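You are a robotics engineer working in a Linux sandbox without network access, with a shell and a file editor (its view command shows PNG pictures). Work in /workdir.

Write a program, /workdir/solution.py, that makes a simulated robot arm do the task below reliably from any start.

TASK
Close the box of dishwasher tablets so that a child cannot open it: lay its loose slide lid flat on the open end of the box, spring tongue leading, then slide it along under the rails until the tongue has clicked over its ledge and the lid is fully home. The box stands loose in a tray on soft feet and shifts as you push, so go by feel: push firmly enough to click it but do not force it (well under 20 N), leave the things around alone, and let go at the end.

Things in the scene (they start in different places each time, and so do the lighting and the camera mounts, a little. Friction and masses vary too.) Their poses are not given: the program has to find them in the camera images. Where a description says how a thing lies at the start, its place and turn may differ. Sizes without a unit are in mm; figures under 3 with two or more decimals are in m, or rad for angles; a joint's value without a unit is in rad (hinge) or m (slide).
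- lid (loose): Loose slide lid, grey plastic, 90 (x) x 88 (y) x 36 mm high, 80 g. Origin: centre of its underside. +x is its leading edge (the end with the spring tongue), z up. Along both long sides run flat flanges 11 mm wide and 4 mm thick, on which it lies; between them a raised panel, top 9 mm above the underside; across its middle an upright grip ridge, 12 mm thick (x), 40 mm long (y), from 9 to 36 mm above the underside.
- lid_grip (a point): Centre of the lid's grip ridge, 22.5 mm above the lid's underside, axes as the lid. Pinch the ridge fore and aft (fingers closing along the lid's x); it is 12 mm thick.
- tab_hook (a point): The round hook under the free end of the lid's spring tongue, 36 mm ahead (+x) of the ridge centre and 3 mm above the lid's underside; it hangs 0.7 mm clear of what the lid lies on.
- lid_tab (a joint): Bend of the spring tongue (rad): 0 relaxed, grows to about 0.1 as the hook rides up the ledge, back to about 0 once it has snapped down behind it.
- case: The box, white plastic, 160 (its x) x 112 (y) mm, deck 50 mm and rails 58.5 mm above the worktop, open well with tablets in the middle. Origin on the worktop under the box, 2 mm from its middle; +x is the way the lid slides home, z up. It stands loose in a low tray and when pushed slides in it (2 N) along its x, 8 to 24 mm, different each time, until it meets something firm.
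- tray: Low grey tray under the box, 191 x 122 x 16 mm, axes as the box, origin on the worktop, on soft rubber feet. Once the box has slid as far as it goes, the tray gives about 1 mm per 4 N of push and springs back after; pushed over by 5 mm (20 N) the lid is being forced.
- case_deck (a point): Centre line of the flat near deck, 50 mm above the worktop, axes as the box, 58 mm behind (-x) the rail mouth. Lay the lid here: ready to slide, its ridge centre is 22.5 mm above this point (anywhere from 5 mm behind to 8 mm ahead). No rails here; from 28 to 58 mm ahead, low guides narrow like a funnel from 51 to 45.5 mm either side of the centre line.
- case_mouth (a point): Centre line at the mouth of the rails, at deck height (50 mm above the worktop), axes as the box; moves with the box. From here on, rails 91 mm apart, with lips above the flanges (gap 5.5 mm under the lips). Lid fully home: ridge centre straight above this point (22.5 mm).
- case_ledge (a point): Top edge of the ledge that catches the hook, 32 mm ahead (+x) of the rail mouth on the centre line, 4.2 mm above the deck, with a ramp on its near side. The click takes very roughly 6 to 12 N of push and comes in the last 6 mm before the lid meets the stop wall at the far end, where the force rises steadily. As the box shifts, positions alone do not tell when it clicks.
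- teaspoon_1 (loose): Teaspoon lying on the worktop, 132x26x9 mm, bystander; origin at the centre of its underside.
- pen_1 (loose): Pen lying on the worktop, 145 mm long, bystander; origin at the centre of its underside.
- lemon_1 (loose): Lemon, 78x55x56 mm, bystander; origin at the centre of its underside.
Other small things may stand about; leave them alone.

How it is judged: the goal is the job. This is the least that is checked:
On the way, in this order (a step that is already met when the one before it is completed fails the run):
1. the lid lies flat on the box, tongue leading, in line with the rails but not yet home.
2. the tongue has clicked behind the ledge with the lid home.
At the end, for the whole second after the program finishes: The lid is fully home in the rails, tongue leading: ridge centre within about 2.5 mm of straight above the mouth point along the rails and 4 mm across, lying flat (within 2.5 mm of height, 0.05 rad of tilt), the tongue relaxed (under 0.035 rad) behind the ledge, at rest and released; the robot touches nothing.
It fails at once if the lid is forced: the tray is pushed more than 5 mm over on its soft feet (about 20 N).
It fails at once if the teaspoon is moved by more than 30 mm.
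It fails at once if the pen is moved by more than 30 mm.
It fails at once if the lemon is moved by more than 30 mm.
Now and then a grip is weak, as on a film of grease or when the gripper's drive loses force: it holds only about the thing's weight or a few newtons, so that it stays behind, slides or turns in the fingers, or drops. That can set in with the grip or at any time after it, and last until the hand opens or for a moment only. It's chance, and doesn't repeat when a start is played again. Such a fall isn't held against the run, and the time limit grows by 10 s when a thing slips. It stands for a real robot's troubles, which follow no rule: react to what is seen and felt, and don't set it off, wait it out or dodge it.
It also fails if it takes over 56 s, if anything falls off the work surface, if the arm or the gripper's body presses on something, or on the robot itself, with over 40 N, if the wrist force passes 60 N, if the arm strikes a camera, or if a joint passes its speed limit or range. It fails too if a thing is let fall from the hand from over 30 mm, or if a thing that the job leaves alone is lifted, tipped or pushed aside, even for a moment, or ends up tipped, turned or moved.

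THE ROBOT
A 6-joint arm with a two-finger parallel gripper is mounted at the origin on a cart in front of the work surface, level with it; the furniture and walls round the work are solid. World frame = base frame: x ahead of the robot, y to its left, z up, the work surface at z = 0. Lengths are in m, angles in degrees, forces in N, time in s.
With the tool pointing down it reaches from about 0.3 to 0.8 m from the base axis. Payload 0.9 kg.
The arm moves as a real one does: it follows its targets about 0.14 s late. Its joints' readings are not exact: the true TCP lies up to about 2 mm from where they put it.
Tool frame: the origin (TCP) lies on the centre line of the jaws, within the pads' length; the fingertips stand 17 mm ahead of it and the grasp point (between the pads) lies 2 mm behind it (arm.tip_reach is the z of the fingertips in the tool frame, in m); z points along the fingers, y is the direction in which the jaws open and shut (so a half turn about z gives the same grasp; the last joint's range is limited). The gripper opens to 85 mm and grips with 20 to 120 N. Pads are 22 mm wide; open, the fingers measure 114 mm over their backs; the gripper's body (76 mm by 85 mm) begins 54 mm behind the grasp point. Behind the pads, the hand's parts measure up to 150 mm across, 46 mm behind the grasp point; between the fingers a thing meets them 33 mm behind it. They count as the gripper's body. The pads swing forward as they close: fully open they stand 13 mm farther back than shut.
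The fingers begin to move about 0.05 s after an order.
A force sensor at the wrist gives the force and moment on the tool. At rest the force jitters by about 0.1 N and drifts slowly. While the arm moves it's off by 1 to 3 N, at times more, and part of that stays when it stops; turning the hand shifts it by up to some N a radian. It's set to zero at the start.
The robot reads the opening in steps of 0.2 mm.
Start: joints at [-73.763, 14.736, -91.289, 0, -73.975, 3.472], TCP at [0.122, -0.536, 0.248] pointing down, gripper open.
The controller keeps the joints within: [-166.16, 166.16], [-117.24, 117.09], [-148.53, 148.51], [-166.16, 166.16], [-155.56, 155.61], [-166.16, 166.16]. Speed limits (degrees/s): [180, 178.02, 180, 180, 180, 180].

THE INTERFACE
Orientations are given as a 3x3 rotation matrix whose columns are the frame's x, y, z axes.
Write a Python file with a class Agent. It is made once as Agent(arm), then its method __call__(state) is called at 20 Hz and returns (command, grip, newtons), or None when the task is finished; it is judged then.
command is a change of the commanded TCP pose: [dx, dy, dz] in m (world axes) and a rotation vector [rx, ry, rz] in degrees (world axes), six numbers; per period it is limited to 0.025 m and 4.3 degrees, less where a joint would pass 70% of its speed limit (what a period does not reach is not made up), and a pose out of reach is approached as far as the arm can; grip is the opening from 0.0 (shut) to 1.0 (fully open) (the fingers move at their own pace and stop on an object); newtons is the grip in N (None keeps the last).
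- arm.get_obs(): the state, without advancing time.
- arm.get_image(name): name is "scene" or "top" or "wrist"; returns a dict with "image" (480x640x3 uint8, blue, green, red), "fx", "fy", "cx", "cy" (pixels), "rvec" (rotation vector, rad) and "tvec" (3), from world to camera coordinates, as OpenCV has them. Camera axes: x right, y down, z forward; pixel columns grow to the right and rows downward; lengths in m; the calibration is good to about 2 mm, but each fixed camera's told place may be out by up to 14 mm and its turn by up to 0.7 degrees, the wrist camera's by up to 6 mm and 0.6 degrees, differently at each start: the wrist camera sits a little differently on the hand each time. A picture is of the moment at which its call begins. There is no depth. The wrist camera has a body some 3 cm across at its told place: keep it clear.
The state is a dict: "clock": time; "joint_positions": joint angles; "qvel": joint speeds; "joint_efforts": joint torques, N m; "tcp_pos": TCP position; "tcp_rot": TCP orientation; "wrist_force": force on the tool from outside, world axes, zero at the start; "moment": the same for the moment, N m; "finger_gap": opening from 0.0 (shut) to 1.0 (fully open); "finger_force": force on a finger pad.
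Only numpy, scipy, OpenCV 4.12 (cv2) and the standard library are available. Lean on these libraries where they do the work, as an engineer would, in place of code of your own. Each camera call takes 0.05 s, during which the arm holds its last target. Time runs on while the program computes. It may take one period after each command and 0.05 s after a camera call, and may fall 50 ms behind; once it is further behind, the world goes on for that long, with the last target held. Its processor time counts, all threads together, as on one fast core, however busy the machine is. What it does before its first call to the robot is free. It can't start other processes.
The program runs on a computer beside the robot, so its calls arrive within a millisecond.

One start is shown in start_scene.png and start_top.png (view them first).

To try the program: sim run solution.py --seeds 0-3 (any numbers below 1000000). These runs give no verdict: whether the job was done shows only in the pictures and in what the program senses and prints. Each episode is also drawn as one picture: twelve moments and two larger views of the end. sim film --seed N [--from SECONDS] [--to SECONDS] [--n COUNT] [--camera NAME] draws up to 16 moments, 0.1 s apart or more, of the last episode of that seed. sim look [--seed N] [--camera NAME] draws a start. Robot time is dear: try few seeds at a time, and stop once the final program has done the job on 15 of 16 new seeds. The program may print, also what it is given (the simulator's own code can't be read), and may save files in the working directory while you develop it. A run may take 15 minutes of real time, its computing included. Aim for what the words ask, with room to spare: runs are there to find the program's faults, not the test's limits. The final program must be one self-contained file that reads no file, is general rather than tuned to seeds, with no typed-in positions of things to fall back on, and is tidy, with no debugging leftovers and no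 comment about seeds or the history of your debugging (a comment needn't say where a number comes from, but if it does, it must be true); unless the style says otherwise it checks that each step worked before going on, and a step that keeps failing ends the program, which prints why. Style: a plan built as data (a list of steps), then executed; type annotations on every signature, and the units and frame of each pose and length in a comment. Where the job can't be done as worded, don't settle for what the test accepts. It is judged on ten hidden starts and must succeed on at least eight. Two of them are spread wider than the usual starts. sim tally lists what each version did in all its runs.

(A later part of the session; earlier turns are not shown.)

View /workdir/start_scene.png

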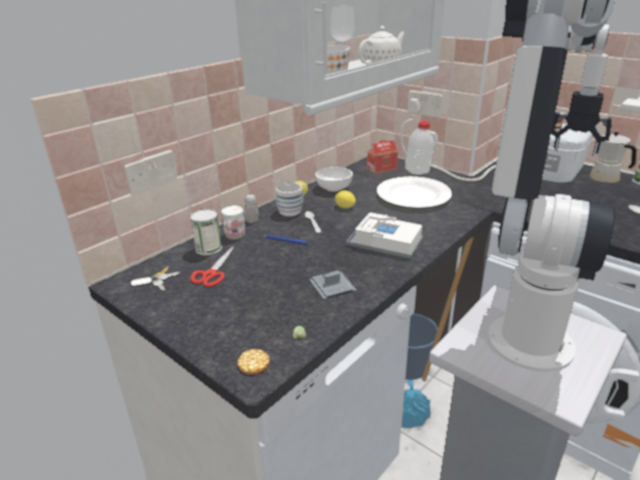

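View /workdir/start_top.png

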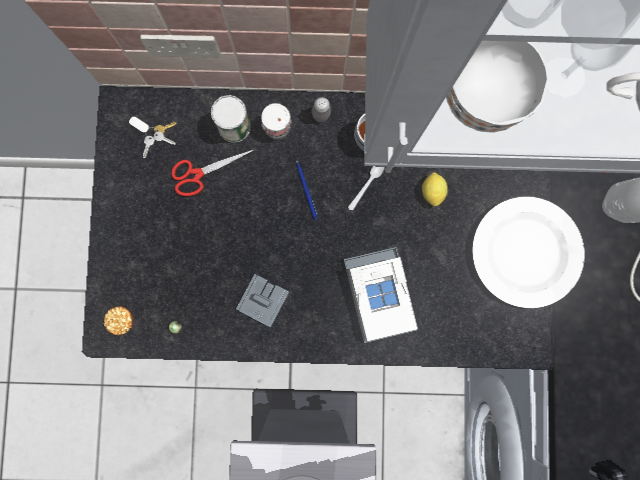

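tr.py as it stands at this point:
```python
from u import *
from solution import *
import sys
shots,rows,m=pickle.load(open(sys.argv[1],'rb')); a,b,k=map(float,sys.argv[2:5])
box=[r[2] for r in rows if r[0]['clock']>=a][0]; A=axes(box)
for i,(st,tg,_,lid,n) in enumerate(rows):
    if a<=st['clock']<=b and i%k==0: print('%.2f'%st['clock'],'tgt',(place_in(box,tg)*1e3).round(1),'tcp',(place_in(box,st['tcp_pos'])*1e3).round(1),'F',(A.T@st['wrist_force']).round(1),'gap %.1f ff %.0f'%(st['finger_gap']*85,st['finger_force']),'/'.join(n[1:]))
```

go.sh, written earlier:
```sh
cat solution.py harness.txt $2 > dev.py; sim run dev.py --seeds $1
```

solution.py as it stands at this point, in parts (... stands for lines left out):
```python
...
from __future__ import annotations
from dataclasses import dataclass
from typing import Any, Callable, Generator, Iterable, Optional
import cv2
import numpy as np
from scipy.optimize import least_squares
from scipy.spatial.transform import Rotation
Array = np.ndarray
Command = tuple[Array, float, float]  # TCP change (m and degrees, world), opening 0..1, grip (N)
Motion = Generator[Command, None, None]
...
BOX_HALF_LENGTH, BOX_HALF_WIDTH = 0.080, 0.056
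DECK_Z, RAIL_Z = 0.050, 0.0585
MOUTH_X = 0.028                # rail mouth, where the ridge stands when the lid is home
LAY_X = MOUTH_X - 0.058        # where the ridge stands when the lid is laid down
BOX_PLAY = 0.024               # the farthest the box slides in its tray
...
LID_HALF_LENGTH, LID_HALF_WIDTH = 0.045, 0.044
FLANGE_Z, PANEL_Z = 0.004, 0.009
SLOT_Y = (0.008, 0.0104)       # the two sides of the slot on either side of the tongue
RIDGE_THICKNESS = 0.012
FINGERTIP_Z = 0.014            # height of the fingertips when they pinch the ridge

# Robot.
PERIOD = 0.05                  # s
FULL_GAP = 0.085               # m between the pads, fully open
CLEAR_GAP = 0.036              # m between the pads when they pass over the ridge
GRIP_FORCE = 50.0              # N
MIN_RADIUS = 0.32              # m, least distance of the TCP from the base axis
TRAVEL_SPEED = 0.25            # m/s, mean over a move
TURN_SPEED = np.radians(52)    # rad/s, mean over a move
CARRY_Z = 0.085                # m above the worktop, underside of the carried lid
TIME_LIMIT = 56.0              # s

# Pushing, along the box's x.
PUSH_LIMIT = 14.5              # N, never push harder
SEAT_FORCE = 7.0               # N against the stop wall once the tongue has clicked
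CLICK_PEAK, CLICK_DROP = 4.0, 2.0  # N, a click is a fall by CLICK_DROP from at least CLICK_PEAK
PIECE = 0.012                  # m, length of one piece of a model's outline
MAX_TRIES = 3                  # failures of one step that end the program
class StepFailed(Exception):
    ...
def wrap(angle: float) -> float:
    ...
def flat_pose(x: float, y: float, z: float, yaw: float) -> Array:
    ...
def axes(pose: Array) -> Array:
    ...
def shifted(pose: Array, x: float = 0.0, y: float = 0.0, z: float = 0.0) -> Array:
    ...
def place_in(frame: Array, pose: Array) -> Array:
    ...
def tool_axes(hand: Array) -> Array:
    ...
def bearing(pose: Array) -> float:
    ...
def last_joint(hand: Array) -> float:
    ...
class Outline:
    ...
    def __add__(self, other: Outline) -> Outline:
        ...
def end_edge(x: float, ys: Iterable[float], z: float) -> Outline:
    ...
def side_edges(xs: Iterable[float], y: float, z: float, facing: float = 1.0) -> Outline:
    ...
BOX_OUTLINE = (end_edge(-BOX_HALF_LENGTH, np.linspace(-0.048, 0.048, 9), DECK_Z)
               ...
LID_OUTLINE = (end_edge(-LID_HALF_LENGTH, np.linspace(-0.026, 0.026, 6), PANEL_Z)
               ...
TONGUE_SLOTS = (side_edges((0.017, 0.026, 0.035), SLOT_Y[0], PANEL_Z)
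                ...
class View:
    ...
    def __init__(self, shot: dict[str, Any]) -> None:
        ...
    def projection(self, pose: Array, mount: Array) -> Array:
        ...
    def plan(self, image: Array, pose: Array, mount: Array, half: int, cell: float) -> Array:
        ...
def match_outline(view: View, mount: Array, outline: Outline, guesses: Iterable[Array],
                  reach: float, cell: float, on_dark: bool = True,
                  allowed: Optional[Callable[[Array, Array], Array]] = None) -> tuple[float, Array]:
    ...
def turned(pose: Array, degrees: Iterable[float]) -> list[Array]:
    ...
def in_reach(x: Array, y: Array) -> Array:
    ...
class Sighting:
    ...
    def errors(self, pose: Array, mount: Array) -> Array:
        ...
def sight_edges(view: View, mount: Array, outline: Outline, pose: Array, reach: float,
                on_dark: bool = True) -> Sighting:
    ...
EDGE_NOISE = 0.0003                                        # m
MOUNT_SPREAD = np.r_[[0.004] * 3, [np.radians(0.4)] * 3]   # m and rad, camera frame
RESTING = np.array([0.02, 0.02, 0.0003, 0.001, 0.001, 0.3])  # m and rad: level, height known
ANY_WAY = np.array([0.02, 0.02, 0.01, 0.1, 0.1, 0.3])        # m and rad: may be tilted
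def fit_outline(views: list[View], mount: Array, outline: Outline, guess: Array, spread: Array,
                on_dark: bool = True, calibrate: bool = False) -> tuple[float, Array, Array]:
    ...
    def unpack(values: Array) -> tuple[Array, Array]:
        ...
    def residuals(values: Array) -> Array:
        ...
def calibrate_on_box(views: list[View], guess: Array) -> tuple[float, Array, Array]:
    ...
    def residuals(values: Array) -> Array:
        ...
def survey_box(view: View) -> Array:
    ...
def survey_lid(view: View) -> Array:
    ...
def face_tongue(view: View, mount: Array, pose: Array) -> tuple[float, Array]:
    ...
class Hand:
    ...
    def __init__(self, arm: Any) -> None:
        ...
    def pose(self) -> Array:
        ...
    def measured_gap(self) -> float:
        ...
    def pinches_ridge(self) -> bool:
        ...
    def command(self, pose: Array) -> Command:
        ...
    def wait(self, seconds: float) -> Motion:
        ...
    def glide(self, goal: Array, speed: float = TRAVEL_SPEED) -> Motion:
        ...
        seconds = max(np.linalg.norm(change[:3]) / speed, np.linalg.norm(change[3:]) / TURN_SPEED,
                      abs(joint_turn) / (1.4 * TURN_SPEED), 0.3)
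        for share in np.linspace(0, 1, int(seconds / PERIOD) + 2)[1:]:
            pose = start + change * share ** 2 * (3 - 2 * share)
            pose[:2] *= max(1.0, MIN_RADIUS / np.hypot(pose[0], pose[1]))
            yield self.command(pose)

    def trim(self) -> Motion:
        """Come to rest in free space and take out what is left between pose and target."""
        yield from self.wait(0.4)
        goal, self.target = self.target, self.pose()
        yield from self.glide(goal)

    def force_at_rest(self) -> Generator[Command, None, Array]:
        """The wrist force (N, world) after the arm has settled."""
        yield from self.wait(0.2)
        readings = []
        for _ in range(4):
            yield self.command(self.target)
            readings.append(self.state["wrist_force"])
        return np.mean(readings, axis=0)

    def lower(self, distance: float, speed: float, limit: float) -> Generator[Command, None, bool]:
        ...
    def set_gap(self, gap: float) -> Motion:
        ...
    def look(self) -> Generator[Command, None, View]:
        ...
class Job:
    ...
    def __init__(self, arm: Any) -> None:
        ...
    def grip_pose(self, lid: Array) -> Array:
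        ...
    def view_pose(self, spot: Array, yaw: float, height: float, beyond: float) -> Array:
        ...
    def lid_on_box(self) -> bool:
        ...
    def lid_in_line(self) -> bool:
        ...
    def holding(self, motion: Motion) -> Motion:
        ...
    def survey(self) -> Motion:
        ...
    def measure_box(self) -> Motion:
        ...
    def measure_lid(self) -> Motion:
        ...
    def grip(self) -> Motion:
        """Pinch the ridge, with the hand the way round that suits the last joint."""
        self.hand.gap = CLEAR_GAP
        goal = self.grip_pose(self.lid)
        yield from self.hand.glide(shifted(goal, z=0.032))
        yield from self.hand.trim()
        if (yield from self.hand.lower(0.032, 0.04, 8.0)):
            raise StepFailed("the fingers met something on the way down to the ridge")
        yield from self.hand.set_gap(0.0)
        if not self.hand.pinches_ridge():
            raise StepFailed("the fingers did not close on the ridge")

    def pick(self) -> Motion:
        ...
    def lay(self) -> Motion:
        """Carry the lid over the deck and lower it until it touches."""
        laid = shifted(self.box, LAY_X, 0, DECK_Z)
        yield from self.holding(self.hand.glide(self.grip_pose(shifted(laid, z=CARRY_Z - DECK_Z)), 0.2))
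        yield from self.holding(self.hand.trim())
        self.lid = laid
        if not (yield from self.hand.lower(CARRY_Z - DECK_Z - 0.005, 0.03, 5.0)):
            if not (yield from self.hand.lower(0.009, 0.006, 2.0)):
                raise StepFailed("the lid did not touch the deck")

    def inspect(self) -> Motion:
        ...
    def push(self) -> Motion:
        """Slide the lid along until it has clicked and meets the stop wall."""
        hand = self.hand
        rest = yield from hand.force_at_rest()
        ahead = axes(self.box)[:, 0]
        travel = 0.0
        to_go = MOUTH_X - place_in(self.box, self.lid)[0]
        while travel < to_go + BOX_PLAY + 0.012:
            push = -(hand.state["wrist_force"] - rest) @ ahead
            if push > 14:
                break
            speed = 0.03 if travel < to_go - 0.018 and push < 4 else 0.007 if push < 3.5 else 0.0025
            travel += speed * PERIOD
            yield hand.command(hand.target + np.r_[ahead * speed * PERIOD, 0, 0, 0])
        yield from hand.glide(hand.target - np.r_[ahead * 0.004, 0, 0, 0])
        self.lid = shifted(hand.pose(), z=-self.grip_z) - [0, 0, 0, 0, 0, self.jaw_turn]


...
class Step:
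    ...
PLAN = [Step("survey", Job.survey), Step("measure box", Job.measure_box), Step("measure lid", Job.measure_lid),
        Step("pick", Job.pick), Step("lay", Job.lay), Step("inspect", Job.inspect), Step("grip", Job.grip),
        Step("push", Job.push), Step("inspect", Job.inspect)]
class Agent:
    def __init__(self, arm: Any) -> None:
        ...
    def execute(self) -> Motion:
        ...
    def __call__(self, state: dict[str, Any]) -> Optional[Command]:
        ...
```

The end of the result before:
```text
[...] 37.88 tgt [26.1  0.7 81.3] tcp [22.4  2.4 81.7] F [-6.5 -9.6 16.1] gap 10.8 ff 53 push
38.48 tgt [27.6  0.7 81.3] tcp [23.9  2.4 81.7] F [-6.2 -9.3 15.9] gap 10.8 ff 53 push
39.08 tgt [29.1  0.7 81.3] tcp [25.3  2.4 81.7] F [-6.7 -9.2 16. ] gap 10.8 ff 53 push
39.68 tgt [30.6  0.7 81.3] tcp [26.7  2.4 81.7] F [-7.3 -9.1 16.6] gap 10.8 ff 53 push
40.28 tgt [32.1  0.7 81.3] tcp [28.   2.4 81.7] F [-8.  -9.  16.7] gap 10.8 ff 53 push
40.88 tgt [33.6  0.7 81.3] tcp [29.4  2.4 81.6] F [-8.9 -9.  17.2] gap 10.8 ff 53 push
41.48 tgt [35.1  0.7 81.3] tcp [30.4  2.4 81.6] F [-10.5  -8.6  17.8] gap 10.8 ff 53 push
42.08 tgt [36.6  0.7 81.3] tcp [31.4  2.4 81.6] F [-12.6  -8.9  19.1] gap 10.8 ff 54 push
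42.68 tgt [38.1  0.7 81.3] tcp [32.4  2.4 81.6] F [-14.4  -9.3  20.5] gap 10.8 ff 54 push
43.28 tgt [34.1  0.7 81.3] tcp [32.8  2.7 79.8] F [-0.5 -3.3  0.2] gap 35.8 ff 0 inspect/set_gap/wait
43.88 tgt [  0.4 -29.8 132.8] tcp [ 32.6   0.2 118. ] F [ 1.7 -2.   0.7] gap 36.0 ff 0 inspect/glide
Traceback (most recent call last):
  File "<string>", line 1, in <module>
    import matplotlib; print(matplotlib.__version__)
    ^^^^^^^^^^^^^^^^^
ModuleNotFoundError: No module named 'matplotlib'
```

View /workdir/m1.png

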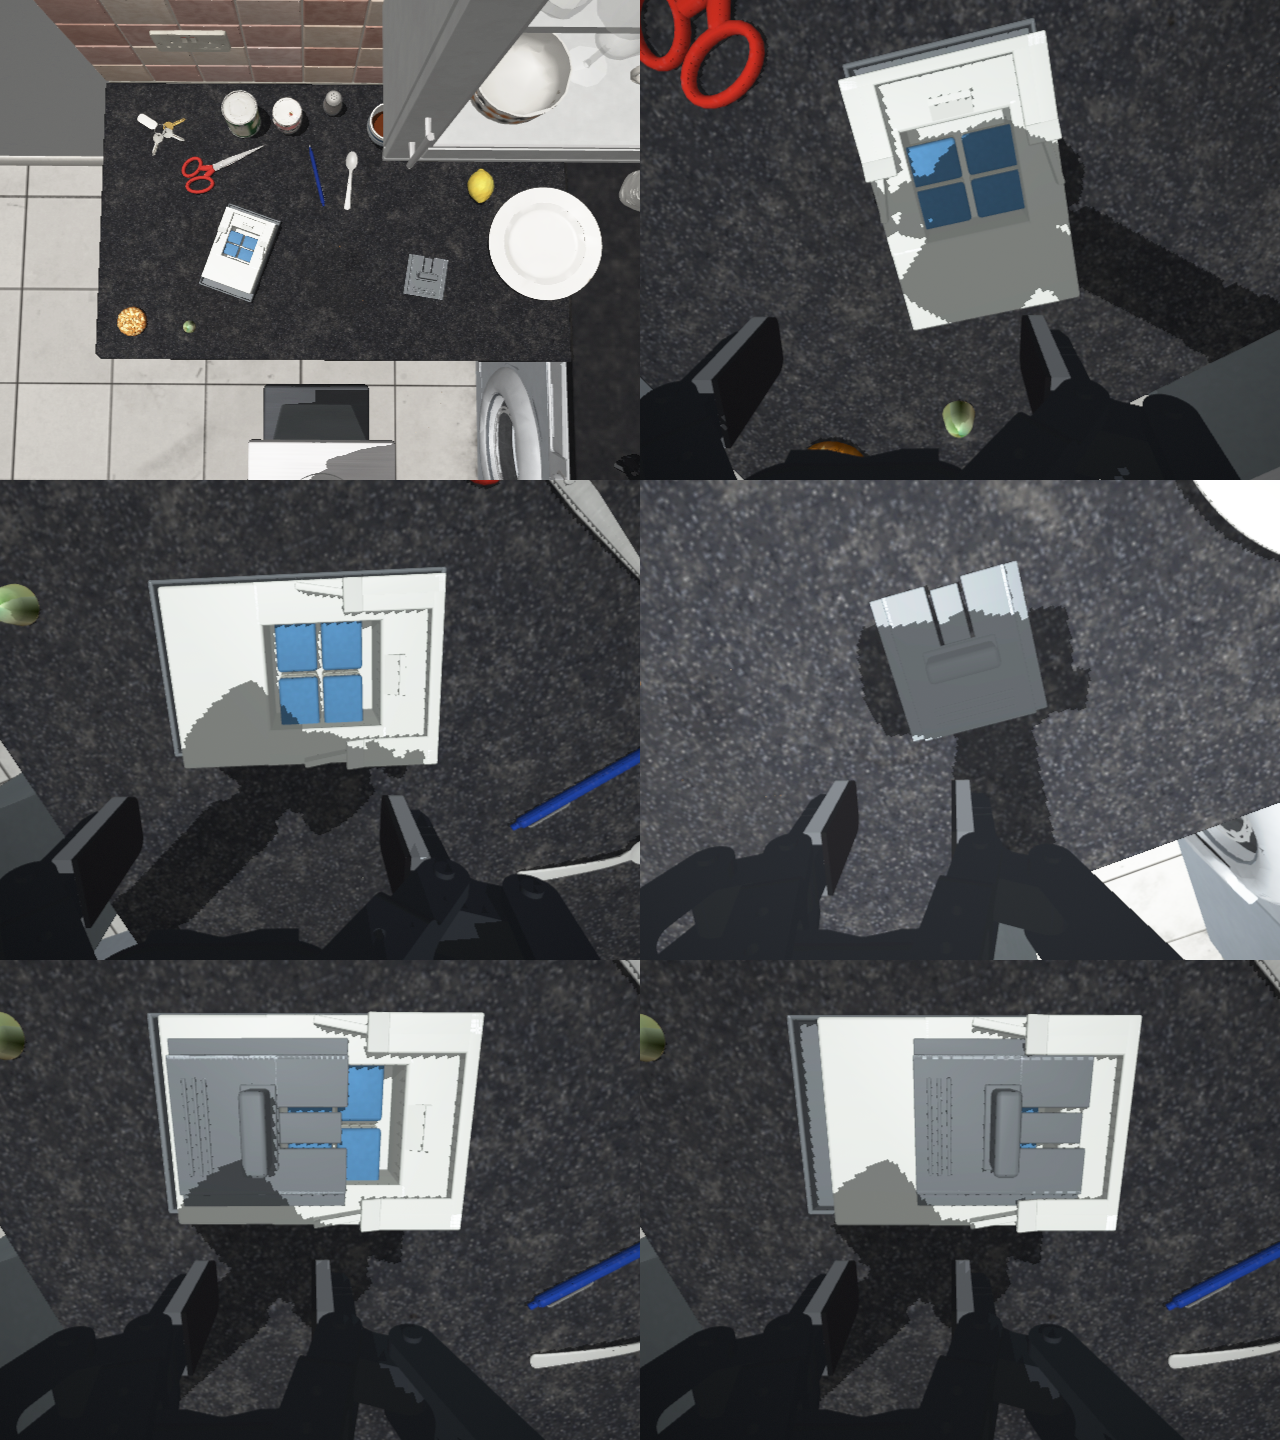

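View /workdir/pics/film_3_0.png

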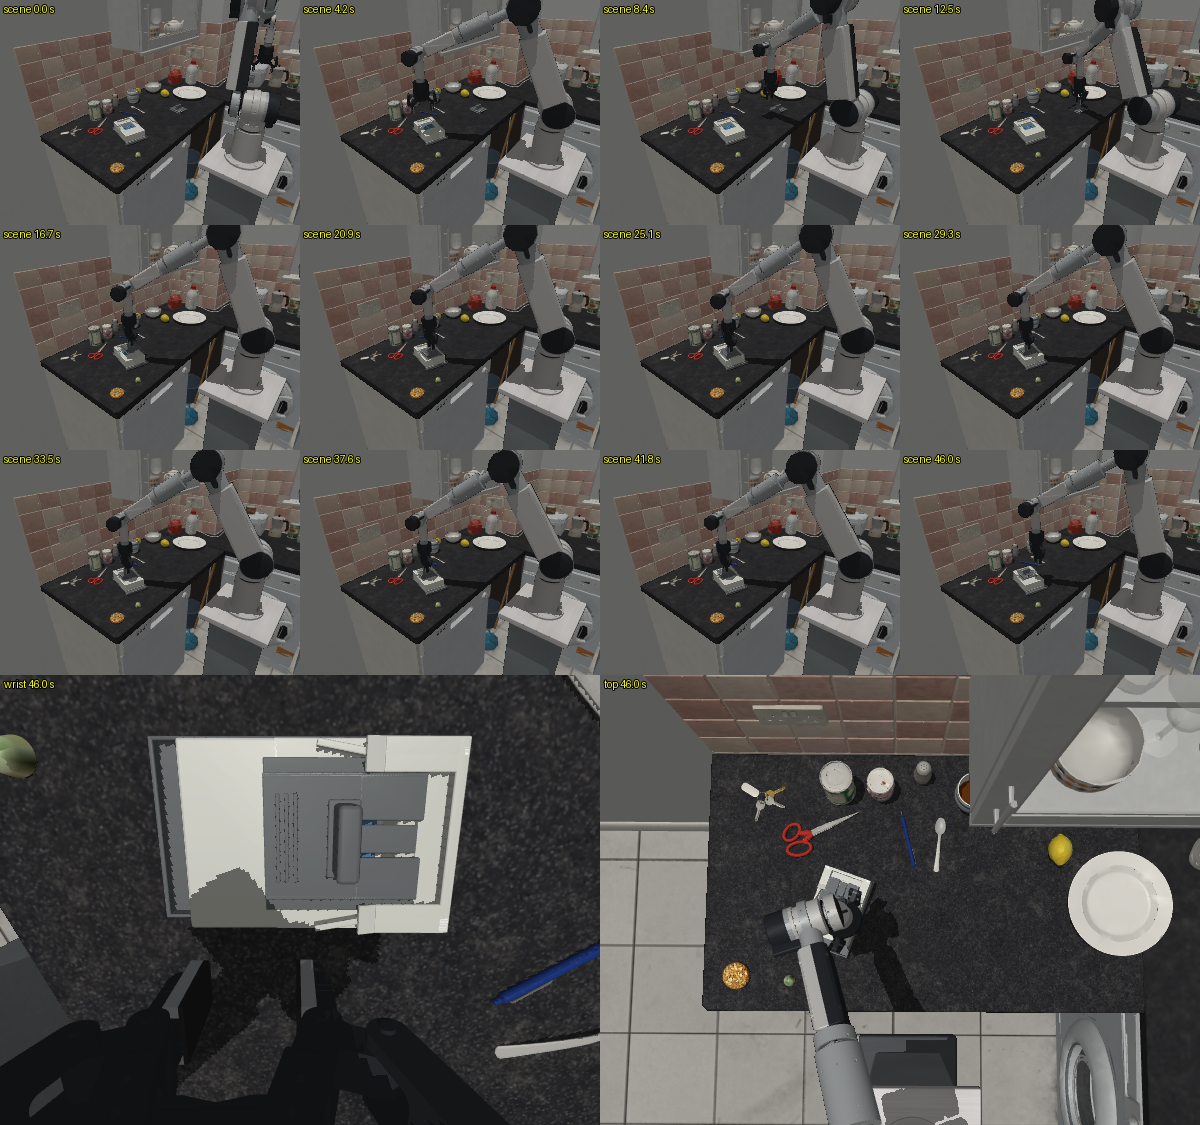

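```bash
cd /workdir; python3 - <<'E'
s=open('solution.py').read()
a=s.index("    def trim(self)"); b=s.index("    def force_at_rest")
s=s[:a]+s[b:]
s=s.replace("        yield from self.hand.trim()\n","").replace("        yield from self.holding(self.hand.trim())\n","")
s=s.replace("TRAVEL_SPEED = 0.25 ","TRAVEL_SPEED = 0.30 ").replace("GRIP_FORCE = 50.0","GRIP_FORCE = 40.0").replace("[-50, 50]","[-45, 45]")
s=s.replace('''        yield from self.hand.set_gap(0.0)
''','''        self.rest = yield from self.hand.force_at_rest()
        yield from self.hand.set_gap(0.0)
''')
a=s.index("        rest = yield from hand.force_at_rest()\n        ahead"); b=s.index("        self.lid = shifted(hand.pose()")
s=s[:a]+'''        frame = axes(self.box)
        start = place_in(self.box, hand.pose())[0]
        to_go = MOUTH_X - place_in(self.box, self.lid)[0]
        for tick in range(500):
            force = frame.T @ (hand.state["wrist_force"] - self.rest)
            push, travel = -force[0], place_in(self.box, hand.pose())[0] - start
            if push > 14 or travel > to_go + BOX_PLAY + 0.01:
                break
            speed = 0 if tick < 10 else 0.025 if travel < to_go - 0.022 and push < 4 else 0.008 if push < 4 else 0.004
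            velocity = [speed, 0.0006 * force[1], 0.00025 * (force[2] - 1.0)]
            yield hand.command(hand.target + np.r_[frame @ velocity * PERIOD, 0, 0, 0])
        yield from hand.glide(hand.target - np.r_[frame[:, 0] * 0.006, 0, 0, 0])
'''+s[b:]
open('solution.py','w').write(s)
E
sh go.sh 0; python3 tr.py d/r_04623.pkl 19 40 2
```

```text
seed 0: ran (32.93 s, 0.38 s of it while the program computed)
  peaks (forces smoothed over 0.04 s; joint_speed as a share of its limit): {'wrist_N': 15.52, 'joint_speed': 0.43}
  printed:
    0.0 survey
    0.33 measure box
    5.97 measure lid
    8.28 pick
    13.12 lay
    18.18 inspect
    1.0 0.8577755292256674 0.8333333333333334 [-0.03156789  0.00024668  0.05030302] 0.001482541446526764
    19.68 grip
    22.07 push
    30.02 inspect
    1.0 0.6980845663282607 0.6666666666666666 [ 0.02785182 -0.00056825  0.05094717] -0.0017548125912596468
    d/r_04623.pkl mount [ 0.0018  0.0051  0.0001  0.004  -0.0022 -0.0009] box [ 0.572  0.178  0.     0.     0.    -0.342]
seed 0 drawn, picture: /workdir/pics/film_4_0.png
1 run
19.02 tgt [-25.8 -24.8 130. ] tcp [-29.9  -0.4 115.2] F [-0.4 -3.1  0.3] gap 36.0 ff 0 inspect/glide
19.12 tgt [-22.3 -45.9 141.5] tcp [-28.4  -6.9 122.8] F [-1.  -2.8  0.2] gap 36.0 ff 0 inspect/glide
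19.23 tgt [-21.7 -49.6 143.5] tcp [-25.  -26.8 133.8] F [-1.7 -3.8  1.1] gap 36.0 ff 0 inspect/look/wait
19.32 tgt [-21.7 -49.6 143.5] tcp [-21.2 -42.8 143.7] F [-0.  -5.   0.4] gap 36.0 ff 0 inspect/look/wait
19.43 tgt [-21.7 -49.6 143.5] tcp [-20.3 -48.  145.7] F [-0.4 -3.6  0.1] gap 36.0 ff 0 inspect/look/wait
19.52 tgt [-21.7 -49.6 143.5] tcp [-21. -49. 145.] F [-0.3 -3.5  0. ] gap 36.0 ff 0 inspect/look/wait
19.62 tgt [-21.7 -49.6 143.5] tcp [-21.3 -49.2 144.8] F [-0.4 -3.   0. ] gap 36.0 ff 0 inspect/look/wait
19.82 tgt [-24.2 -36.6 135.7] tcp [-21.5 -49.4 144.6] F [-0.5 -3.2  0.1] gap 36.0 ff 0 grip/glide
19.93 tgt [-29.  -12.5 121.1] tcp [-22.5 -48.4 143. ] F [-0.5 -5.4  1.5] gap 36.0 ff 0 grip/glide
20.02 tgt [-31.6   0.4 113.3] tcp [-25.1 -34.  133.3] F [-0.2 -4.4  0.4] gap 36.0 ff 0 grip/glide
20.12 tgt [-31.6   0.4 113.3] tcp [-29.8 -14.  120. ] F [-0.1 -3.1 -0.5] gap 36.0 ff 0 grip/lower/force_at_rest/wait
20.23 tgt [-31.6   0.4 113.3] tcp [-32.8  -3.9 112.8] F [-1.3 -2.9 -0.8] gap 36.0 ff 0 grip/lower/force_at_rest/wait
20.32 tgt [-31.6   0.4 113.3] tcp [-32.4  -1.3 112.9] F [-0.3 -3.2 -0. ] gap 36.0 ff 0 grip/lower/force_at_rest
20.43 tgt [-31.6   0.4 113.3] tcp [-31.7  -0.7 113.4] F [-0.4 -3.6 -0. ] gap 36.0 ff 0 grip/lower/force_at_rest
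20.52 tgt [-31.6   0.4 109.5] tcp [-31.5  -0.5 113.5] F [-0.4 -3.6  0.1] gap 36.0 ff 0 grip/lower
20.62 tgt [-31.6   0.4 105.8] tcp [-30.8   0.1 113.4] F [-0.3 -3.5  0. ] gap 36.0 ff 0 grip/lower
20.73 tgt [-31.6   0.4 102. ] tcp [-29.8   1.  111.5] F [-0.8 -3.4 -0.4] gap 36.0 ff 0 grip/lower
20.82 tgt [-31.6   0.4  98.2] tcp [-29.3   1.4 107.8] F [-0.7 -3.6  0.3] gap 36.0 ff 0 grip/lower
20.93 tgt [-31.6   0.4  94.5] tcp [-30.1   0.9 103. ] F [-0.8 -3.8 -0.5] gap 36.0 ff 0 grip/lower
21.02 tgt [-31.6   0.4  90.7] tcp [-30.7   0.6  98.6] F [-0.8 -3.3  0.1] gap 36.0 ff 0 grip/lower
21.12 tgt [-31.6   0.4  87. ] tcp [-31.    0.4  94.6] F [-0.3 -3.1  0.4] gap 36.0 ff 0 grip/lower
21.23 tgt [-31.6   0.4  83.2] tcp [-31.2   0.3  90.7] F [ 0.3 -3.4  0.3] gap 36.0 ff 0 grip/lower
21.32 tgt [-31.6   0.4  81.3] tcp [-31.2   0.3  86.8] F [-0.4 -3.4  0.1] gap 36.0 ff 0 grip/force_at_rest/wait
21.43 tgt [-31.6   0.4  81.3] tcp [-31.4   0.1  83.3] F [-0.3 -3.  -0.1] gap 36.0 ff 0 grip/force_at_rest/wait
21.52 tgt [-31.6   0.4  81.3] tcp [-31.6   0.1  81.8] F [-0.7 -3.1 -0.2] gap 36.0 ff 0 grip/force_at_rest
21.62 tgt [-31.6   0.4  81.3] tcp [-31.5   0.2  81.8] F [-0.5 -3.2  0. ] gap 36.0 ff 0 grip/force_at_rest
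21.73 tgt [-31.6   0.4  81.3] tcp [-31.4   0.2  81.8] F [-0.4 -3.2  0.1] gap 36.0 ff 0 grip/set_gap/wait
21.82 tgt [-31.6   0.4  81.3] tcp [-31.4   0.2  81.8] F [-0.3 -3.2 -0.2] gap 30.1 ff 0 grip/set_gap/wait
21.93 tgt [-31.6   0.4  81.3] tcp [-31.4   0.2  81.8] F [-0.5 -3.2 -0.1] gap 15.3 ff 0 grip/set_gap/wait
22.02 tgt [-31.6   0.4  81.3] tcp [-31.3   0.4  81.9] F [-0.9 -3.3  6.6] gap 11.0 ff 43 grip/set_gap/wait
22.12 tgt [-31.6   0.4  81.4] tcp [-31.3   0.4  81.9] F [-0.8 -3.4  6.7] gap 11.0 ff 43 push
22.23 tgt [-31.6   0.4  81.6] tcp [-31.3   0.4  81.9] F [-0.9 -3.4  6.5] gap 11.0 ff 43 push
22.32 tgt [-31.6   0.4  81.7] tcp [-31.3   0.4  81.9] F [-0.8 -3.4  6.6] gap 11.0 ff 43 push
22.43 tgt [-31.6   0.4  81.9] tcp [-31.3   0.4  81.9] F [-0.7 -3.3  6.8] gap 11.0 ff 43 push
22.52 tgt [-31.6   0.4  82. ] tcp [-31.3   0.4  81.9] F [-0.8 -3.4  6.5] gap 11.0 ff 43 push
22.62 tgt [-29.1   0.4  82.1] tcp [-31.3   0.4  81.9] F [-0.7 -3.4  6.6] gap 11.0 ff 43 push
22.73 tgt [-26.6   0.3  82.3] tcp [-31.3   0.4  81.9] F [-0.8 -3.5  6.5] gap 11.0 ff 43 push
22.82 tgt [-24.1   0.3  82.4] tcp [-30.7   0.8  81.9] F [-2.1 -3.7  5.3] gap 11.0 ff 43 push
22.93 tgt [-21.6   0.3  82.5] tcp [-28.8   1.3  81.9] F [-2.4 -3.2  5.4] gap 11.0 ff 43 push
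23.02 tgt [-19.1   0.3  82.5] tcp [-26.2   1.3  81.9] F [-1.8 -3.3  1.8] gap 11.0 ff 43 push
23.12 tgt [-16.6   0.2  82.5] tcp [-22.9   0.8  82. ] F [-1.  -3.3  0.3] gap 11.0 ff 43 push
23.23 tgt [-14.1   0.2  82.5] tcp [-19.7   0.2  82.1] F [-1.2 -3.2 -0.8] gap 11.0 ff 42 push
23.32 tgt [-11.6   0.2  82.4] tcp [-16.6  -0.   82.3] F [-0.7 -3.2 -0.9] gap 11.0 ff 42 push
23.43 tgt [-9.1  0.2 82.4] tcp [-13.7  -0.1  82.6] F [-0.5 -3.1 -0.7] gap 11.0 ff 42 push
23.52 tgt [-6.6  0.2 82.4] tcp [-11.1  -0.1  82.7] F [-0.6 -2.9 -1.2] gap 11.0 ff 42 push
23.62 tgt [-4.1  0.2 82.3] tcp [-8.5 -0.  82.8] F [-0.2 -3.3 -0.9] gap 11.0 ff 42 push
23.73 tgt [-1.6  0.2 82.3] tcp [-6.  -0.  82.8] F [-0.7 -3.5 -0.7] gap 11.0 ff 42 push
23.82 tgt [ 0.9  0.2 82.2] tcp [-3.4 -0.  82.8] F [ 0.  -3.1 -0.7] gap 11.0 ff 42 push
23.93 tgt [ 3.4  0.2 82.2] tcp [-0.9 -0.  82.8] F [-0.2 -3.5 -1.1] gap 11.0 ff 42 push
24.02 tgt [ 5.9  0.2 82.1] tcp [ 1.6 -0.  82.7] F [-0.9 -3.  -1.2] gap 11.0 ff 42 push
24.12 tgt [ 8.4  0.2 82.1] tcp [ 4.1 -0.  82.7] F [-0.4 -3.1 -1.1] gap 11.0 ff 42 push
24.23 tgt [10.1  0.2 82. ] tcp [ 6.6 -0.  82.6] F [-0.1 -3.3 -0.6] gap 11.0 ff 42 push
24.32 tgt [10.9  0.2 82. ] tcp [ 9.  -0.  82.6] F [-0.4 -3.4 -0.3] gap 11.0 ff 42 push
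24.43 tgt [11.7  0.2 81.9] tcp [10.3 -0.1 82.4] F [-0.4 -3.5 -0.6] gap 11.0 ff 42 push
24.52 tgt [12.5  0.1 81.9] tcp [11.1 -0.1 82.5] F [-0.6 -3.6 -0.6] gap 11.0 ff 42 push
24.62 tgt [13.3  0.1 81.9] tcp [11.9 -0.  82.5] F [-0.4 -3.2 -0.6] gap 11.0 ff 42 push
24.73 tgt [14.1  0.1 81.8] tcp [12.7 -0.  82.5] F [-1.2 -3.4 -0.8] gap 11.0 ff 42 push
24.82 tgt [14.9  0.1 81.8] tcp [13.5 -0.1 82.4] F [-0.8 -3.2 -1.1] gap 11.0 ff 42 push
24.93 tgt [15.7  0.1 81.7] tcp [14.3 -0.1 82.4] F [-1.1 -3.3 -0.5] gap 11.0 ff 42 push
25.02 tgt [16.5  0.1 81.7] tcp [15.1 -0.1 82.4] F [-1.3 -3.4 -0. ] gap 11.0 ff 42 push
25.12 tgt [17.3  0.1 81.7] tcp [15.9 -0.1 82.4] F [-1.9 -3.5  0.7] gap 11.0 ff 43 push
25.23 tgt [18.1  0.1 81.7] tcp [16.7 -0.1 82.4] F [-2.  -3.5  1.3] gap 11.0 ff 43 push
25.32 tgt [18.9  0.1 81.7] tcp [17.4 -0.1 82.4] F [-2.9 -3.3  2. ] gap 11.0 ff 43 push
25.43 tgt [19.7  0.1 81.7] tcp [18.3 -0.1 82.4] F [-2.7 -3.3  1.6] gap 11.0 ff 43 push
25.52 tgt [20.5  0.1 81.8] tcp [19.1 -0.1 82.4] F [-2.4 -3.3  1.8] gap 11.0 ff 43 push
25.62 tgt [21.3  0.1 81.8] tcp [20.  -0.1 82.4] F [-2.6 -3.4  2.1] gap 11.0 ff 43 push
25.73 tgt [22.1  0.1 81.8] tcp [20.8 -0.1 82.4] F [-2.9 -3.2  2.3] gap 11.0 ff 43 push
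25.82 tgt [22.9  0.1 81.8] tcp [21.6 -0.1 82.4] F [-2.8 -3.1  2. ] gap 11.0 ff 43 push
25.93 tgt [23.7  0.1 81.9] tcp [22.4 -0.1 82.4] F [-2.6 -3.   2.1] gap 11.0 ff 43 push
26.02 tgt [24.5  0.1 81.9] tcp [23.2 -0.1 82.4] F [-2.8 -3.   2.2] gap 11.0 ff 43 push
26.12 tgt [25.3  0.1 81.9] tcp [24.  -0.1 82.4] F [-2.4 -3.   2.1] gap 11.0 ff 43 push
26.23 tgt [26.1  0.1 81.9] tcp [24.8 -0.1 82.4] F [-2.7 -3.1  2. ] gap 11.0 ff 43 push
26.32 tgt [26.9  0.1 82. ] tcp [25.6 -0.1 82.4] F [-2.7 -3.2  1.8] gap 11.0 ff 43 push
26.43 tgt [27.7  0.1 82. ] tcp [26.4 -0.1 82.5] F [-2.5 -3.3  1.6] gap 11.0 ff 43 push
26.52 tgt [28.5  0.1 82. ] tcp [27.1 -0.1 82.5] F [-2.8 -2.9  1.8] gap 11.0 ff 43 push
26.62 tgt [29.3  0.1 82. ] tcp [27.9 -0.2 82.5] F [-3.  -3.5  2.2] gap 11.0 ff 43 push
26.73 tgt [30.1  0.1 82.1] tcp [28.6 -0.2 82.5] F [-3.9 -3.3  2.6] gap 11.0 ff 43 push
26.82 tgt [30.5  0.1 82.1] tcp [29.1 -0.3 82.5] F [-5.4 -3.4  2.9] gap 11.0 ff 43 push
26.93 tgt [30.9  0.1 82.2] tcp [29.6 -0.3 82.5] F [-6.3 -3.2  3.3] gap 11.0 ff 43 push
27.02 tgt [31.3  0.1 82.2] tcp [29.8 -0.3 82.4] F [-6.8 -3.4  3.5] gap 11.0 ff 43 push
27.12 tgt [31.7  0.1 82.3] tcp [30.  -0.3 82.5] F [-7.2 -3.3  3.5] gap 11.0 ff 43 push
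27.23 tgt [32.1  0.1 82.4] tcp [30.3 -0.3 82.5] F [-7.6 -3.2  3.8] gap 11.0 ff 43 push
27.32 tgt [32.5  0.1 82.4] tcp [30.6 -0.3 82.6] F [-7.6 -2.9  4. ] gap 11.0 ff 43 push
27.43 tgt [32.9  0.1 82.5] tcp [30.8 -0.3 82.6] F [-8.3 -3.1  4.1] gap 11.0 ff 43 push
27.52 tgt [33.3  0.1 82.6] tcp [31.  -0.3 82.6] F [-8.8 -3.1  4.2] gap 11.0 ff 43 push
27.62 tgt [33.7  0.1 82.7] tcp [31.3 -0.3 82.6] F [-7.9 -3.6  4.7] gap 11.0 ff 43 push
27.73 tgt [34.5  0.1 82.7] tcp [32.8 -0.  83.5] F [-1.9 -3.3  3.3] gap 11.0 ff 43 push
27.82 tgt [35.3  0.1 82.8] tcp [33.7 -0.2 83.5] F [-1.2 -3.4  2.2] gap 11.0 ff 43 push
27.93 tgt [36.1  0.  82.8] tcp [35.  -0.2 83.4] F [ 0.7 -3.6  0.6] gap 11.0 ff 43 push
28.02 tgt [36.9  0.  82.8] tcp [35.7 -0.3 83.1] F [ 0.3 -3.3 -0.5] gap 11.0 ff 42 push
28.12 tgt [37.7  0.  82.7] tcp [36.3 -0.2 82.8] F [-0.6 -3.1 -0.9] gap 11.0 ff 42 push
28.23 tgt [38.5  0.  82.7] tcp [37.3  0.  82.8] F [-0.8 -3.3 -0.9] gap 11.0 ff 42 push
28.32 tgt [39.3  0.  82.6] tcp [37.9  0.1 82.9] F [-1.9 -3.  -0.7] gap 11.0 ff 42 push
28.43 tgt [40.1  0.  82.6] tcp [38.3 -0.  82.8] F [-3.4 -2.9 -0.4] gap 11.0 ff 42 push
28.52 tgt [40.7  0.1 82.5] tcp [38.8 -0.1 82.8] F [-4.9 -2.6 -0.4] gap 11.0 ff 42 push
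28.62 tgt [41.1  0.1 82.5] tcp [39.3 -0.2 82.7] F [-6.5 -2.1 -0.1] gap 11.0 ff 43 push
28.73 tgt [41.5  0.2 82.5] tcp [39.5 -0.2 82.6] F [-7.3 -2.4  0.2] gap 11.0 ff 43 push
28.82 tgt [41.9  0.2 82.5] tcp [39.7 -0.3 82.4] F [-8.1 -2.7  0.1] gap 11.0 ff 43 push
28.93 tgt [42.3  0.2 82.5] tcp [39.9 -0.3 82.3] F [-8.6 -2.7  0.9] gap 11.0 ff 43 push
29.02 tgt [42.7  0.3 82.5] tcp [40.1 -0.3 82.3] F [-9.5 -2.5  1.4] gap 11.0 ff 43 push
29.12 tgt [43.1  0.3 82.5] tcp [40.3 -0.3 82.3] F [-10.1  -2.7   1.8] gap 11.0 ff 43 push
29.23 tgt [43.5  0.3 82.5] tcp [40.5 -0.3 82.3] F [-11.1  -3.2   2.1] gap 11.0 ff 43 push
29.32 tgt [43.9  0.3 82.5] tcp [40.7 -0.3 82.4] F [-11.6  -2.9   2.8] gap 11.0 ff 43 push
29.43 tgt [44.3  0.4 82.6] tcp [40.9 -0.3 82.4] F [-12.5  -2.6   3. ] gap 11.0 ff 43 push
29.52 tgt [44.7  0.4 82.6] tcp [41.1 -0.3 82.4] F [-13.4  -2.4   3. ] gap 11.0 ff 43 push
29.62 tgt [45.1  0.4 82.7] tcp [41.3 -0.3 82.4] F [-14.1  -2.4   3.2] gap 11.0 ff 43 push
29.73 tgt [44.8  0.5 82.7] tcp [41.5 -0.3 82.4] F [-14.7  -2.5   3.6] gap 11.0 ff 43 push/glide
29.82 tgt [42.3  0.5 82.7] tcp [41.7 -0.3 82.4] F [-15.   -2.7   4.3] gap 11.0 ff 43 push/glide
29.93 tgt [39.7  0.5 82.7] tcp [41.7 -0.3 82.4] F [-15.   -2.8   4.1] gap 11.0 ff 43 push/glide
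30.02 tgt [39.3  0.5 82.7] tcp [41.2 -0.5 82.1] F [-13.2   0.6   7.9] gap 11.0 ff 44 inspect/set_gap/wait
30.12 tgt [39.3  0.5 82.7] tcp [41.  -0.5 82. ] F [-1.4 -2.6  0.2] gap 17.0 ff 1 inspect/set_gap/wait
30.23 tgt [39.3  0.5 82.7] tcp [41.8 -0.6 82. ] F [-0.3 -3.2  0.1] gap 31.8 ff 0 inspect/set_gap/wait
30.32 tgt [39.3  0.5 82.7] tcp [41.3 -1.  82.3] F [-0.5 -3.4 -0. ] gap 36.0 ff 0 inspect/set_gap/wait
30.43 tgt [39.3  0.5 88.2] tcp [41.  -1.1 82.8] F [-0.3 -3.3 -0.2] gap 36.0 ff 0 inspect/glide
30.52 tgt [ 39.3   0.5 100.2] tcp [40.8 -0.5 84.2] F [-0.2 -3.4 -0.3] gap 36.0 ff 0 inspect/glide
30.62 tgt [ 39.3   0.5 112.3] tcp [38.8 -1.4 89.8] F [-1.1 -4.5 -1.4] gap 36.0 ff 0 inspect/glide
30.73 tgt [ 39.3   0.5 117.7] tcp [ 38.5  -1.2 101.6] F [-1.8 -3.2 -0.2] gap 36.0 ff 0 inspect/glide
30.82 tgt [ 23.5 -12.5 124.4] tcp [ 39.5  -0.1 113.5] F [-0.2 -3.   0.9] gap 36.0 ff 0 inspect/glide
30.93 tgt [ -5.8 -36.5 136.8] tcp [ 36.7  -2.3 120. ] F [ 2.1 -2.   0.5] gap 36.0 ff 0 inspect/glide
31.02 tgt [-21.6 -49.4 143.5] tcp [ 16.1 -18.5 127. ] F [-0.1 -2.6 -1.7] gap 36.0 ff 0 inspect/glide
31.12 tgt [-21.6 -49.4 143.5] tcp [ -7.7 -37.2 139.9] F [-2.2 -4.9  0.4] gap 36.0 ff 0 inspect/look/wait
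31.23 tgt [-21.6 -49.4 143.5] tcp [-17.9 -45.3 148.2] F [-0.6 -3.5  1.3] gap 36.0 ff 0 inspect/look/wait
31.32 tgt [-21.6 -49.4 143.5] tcp [-20.2 -47.1 147.3] F [-0.4 -3.5  0. ] gap 36.0 ff 0 inspect/look/wait
31.43 tgt [-21.6 -49.4 143.5] tcp [-21.1 -47.9 146.1] F [-0.5 -3.6  0.1] gap 36.0 ff 0 inspect/look/wait
31.52 tgt [-21.6 -49.4 143.5] tcp [-21.4 -48.2 145.6] F [-0.5 -3.3  0.1] gap 36.0 ff 0
```

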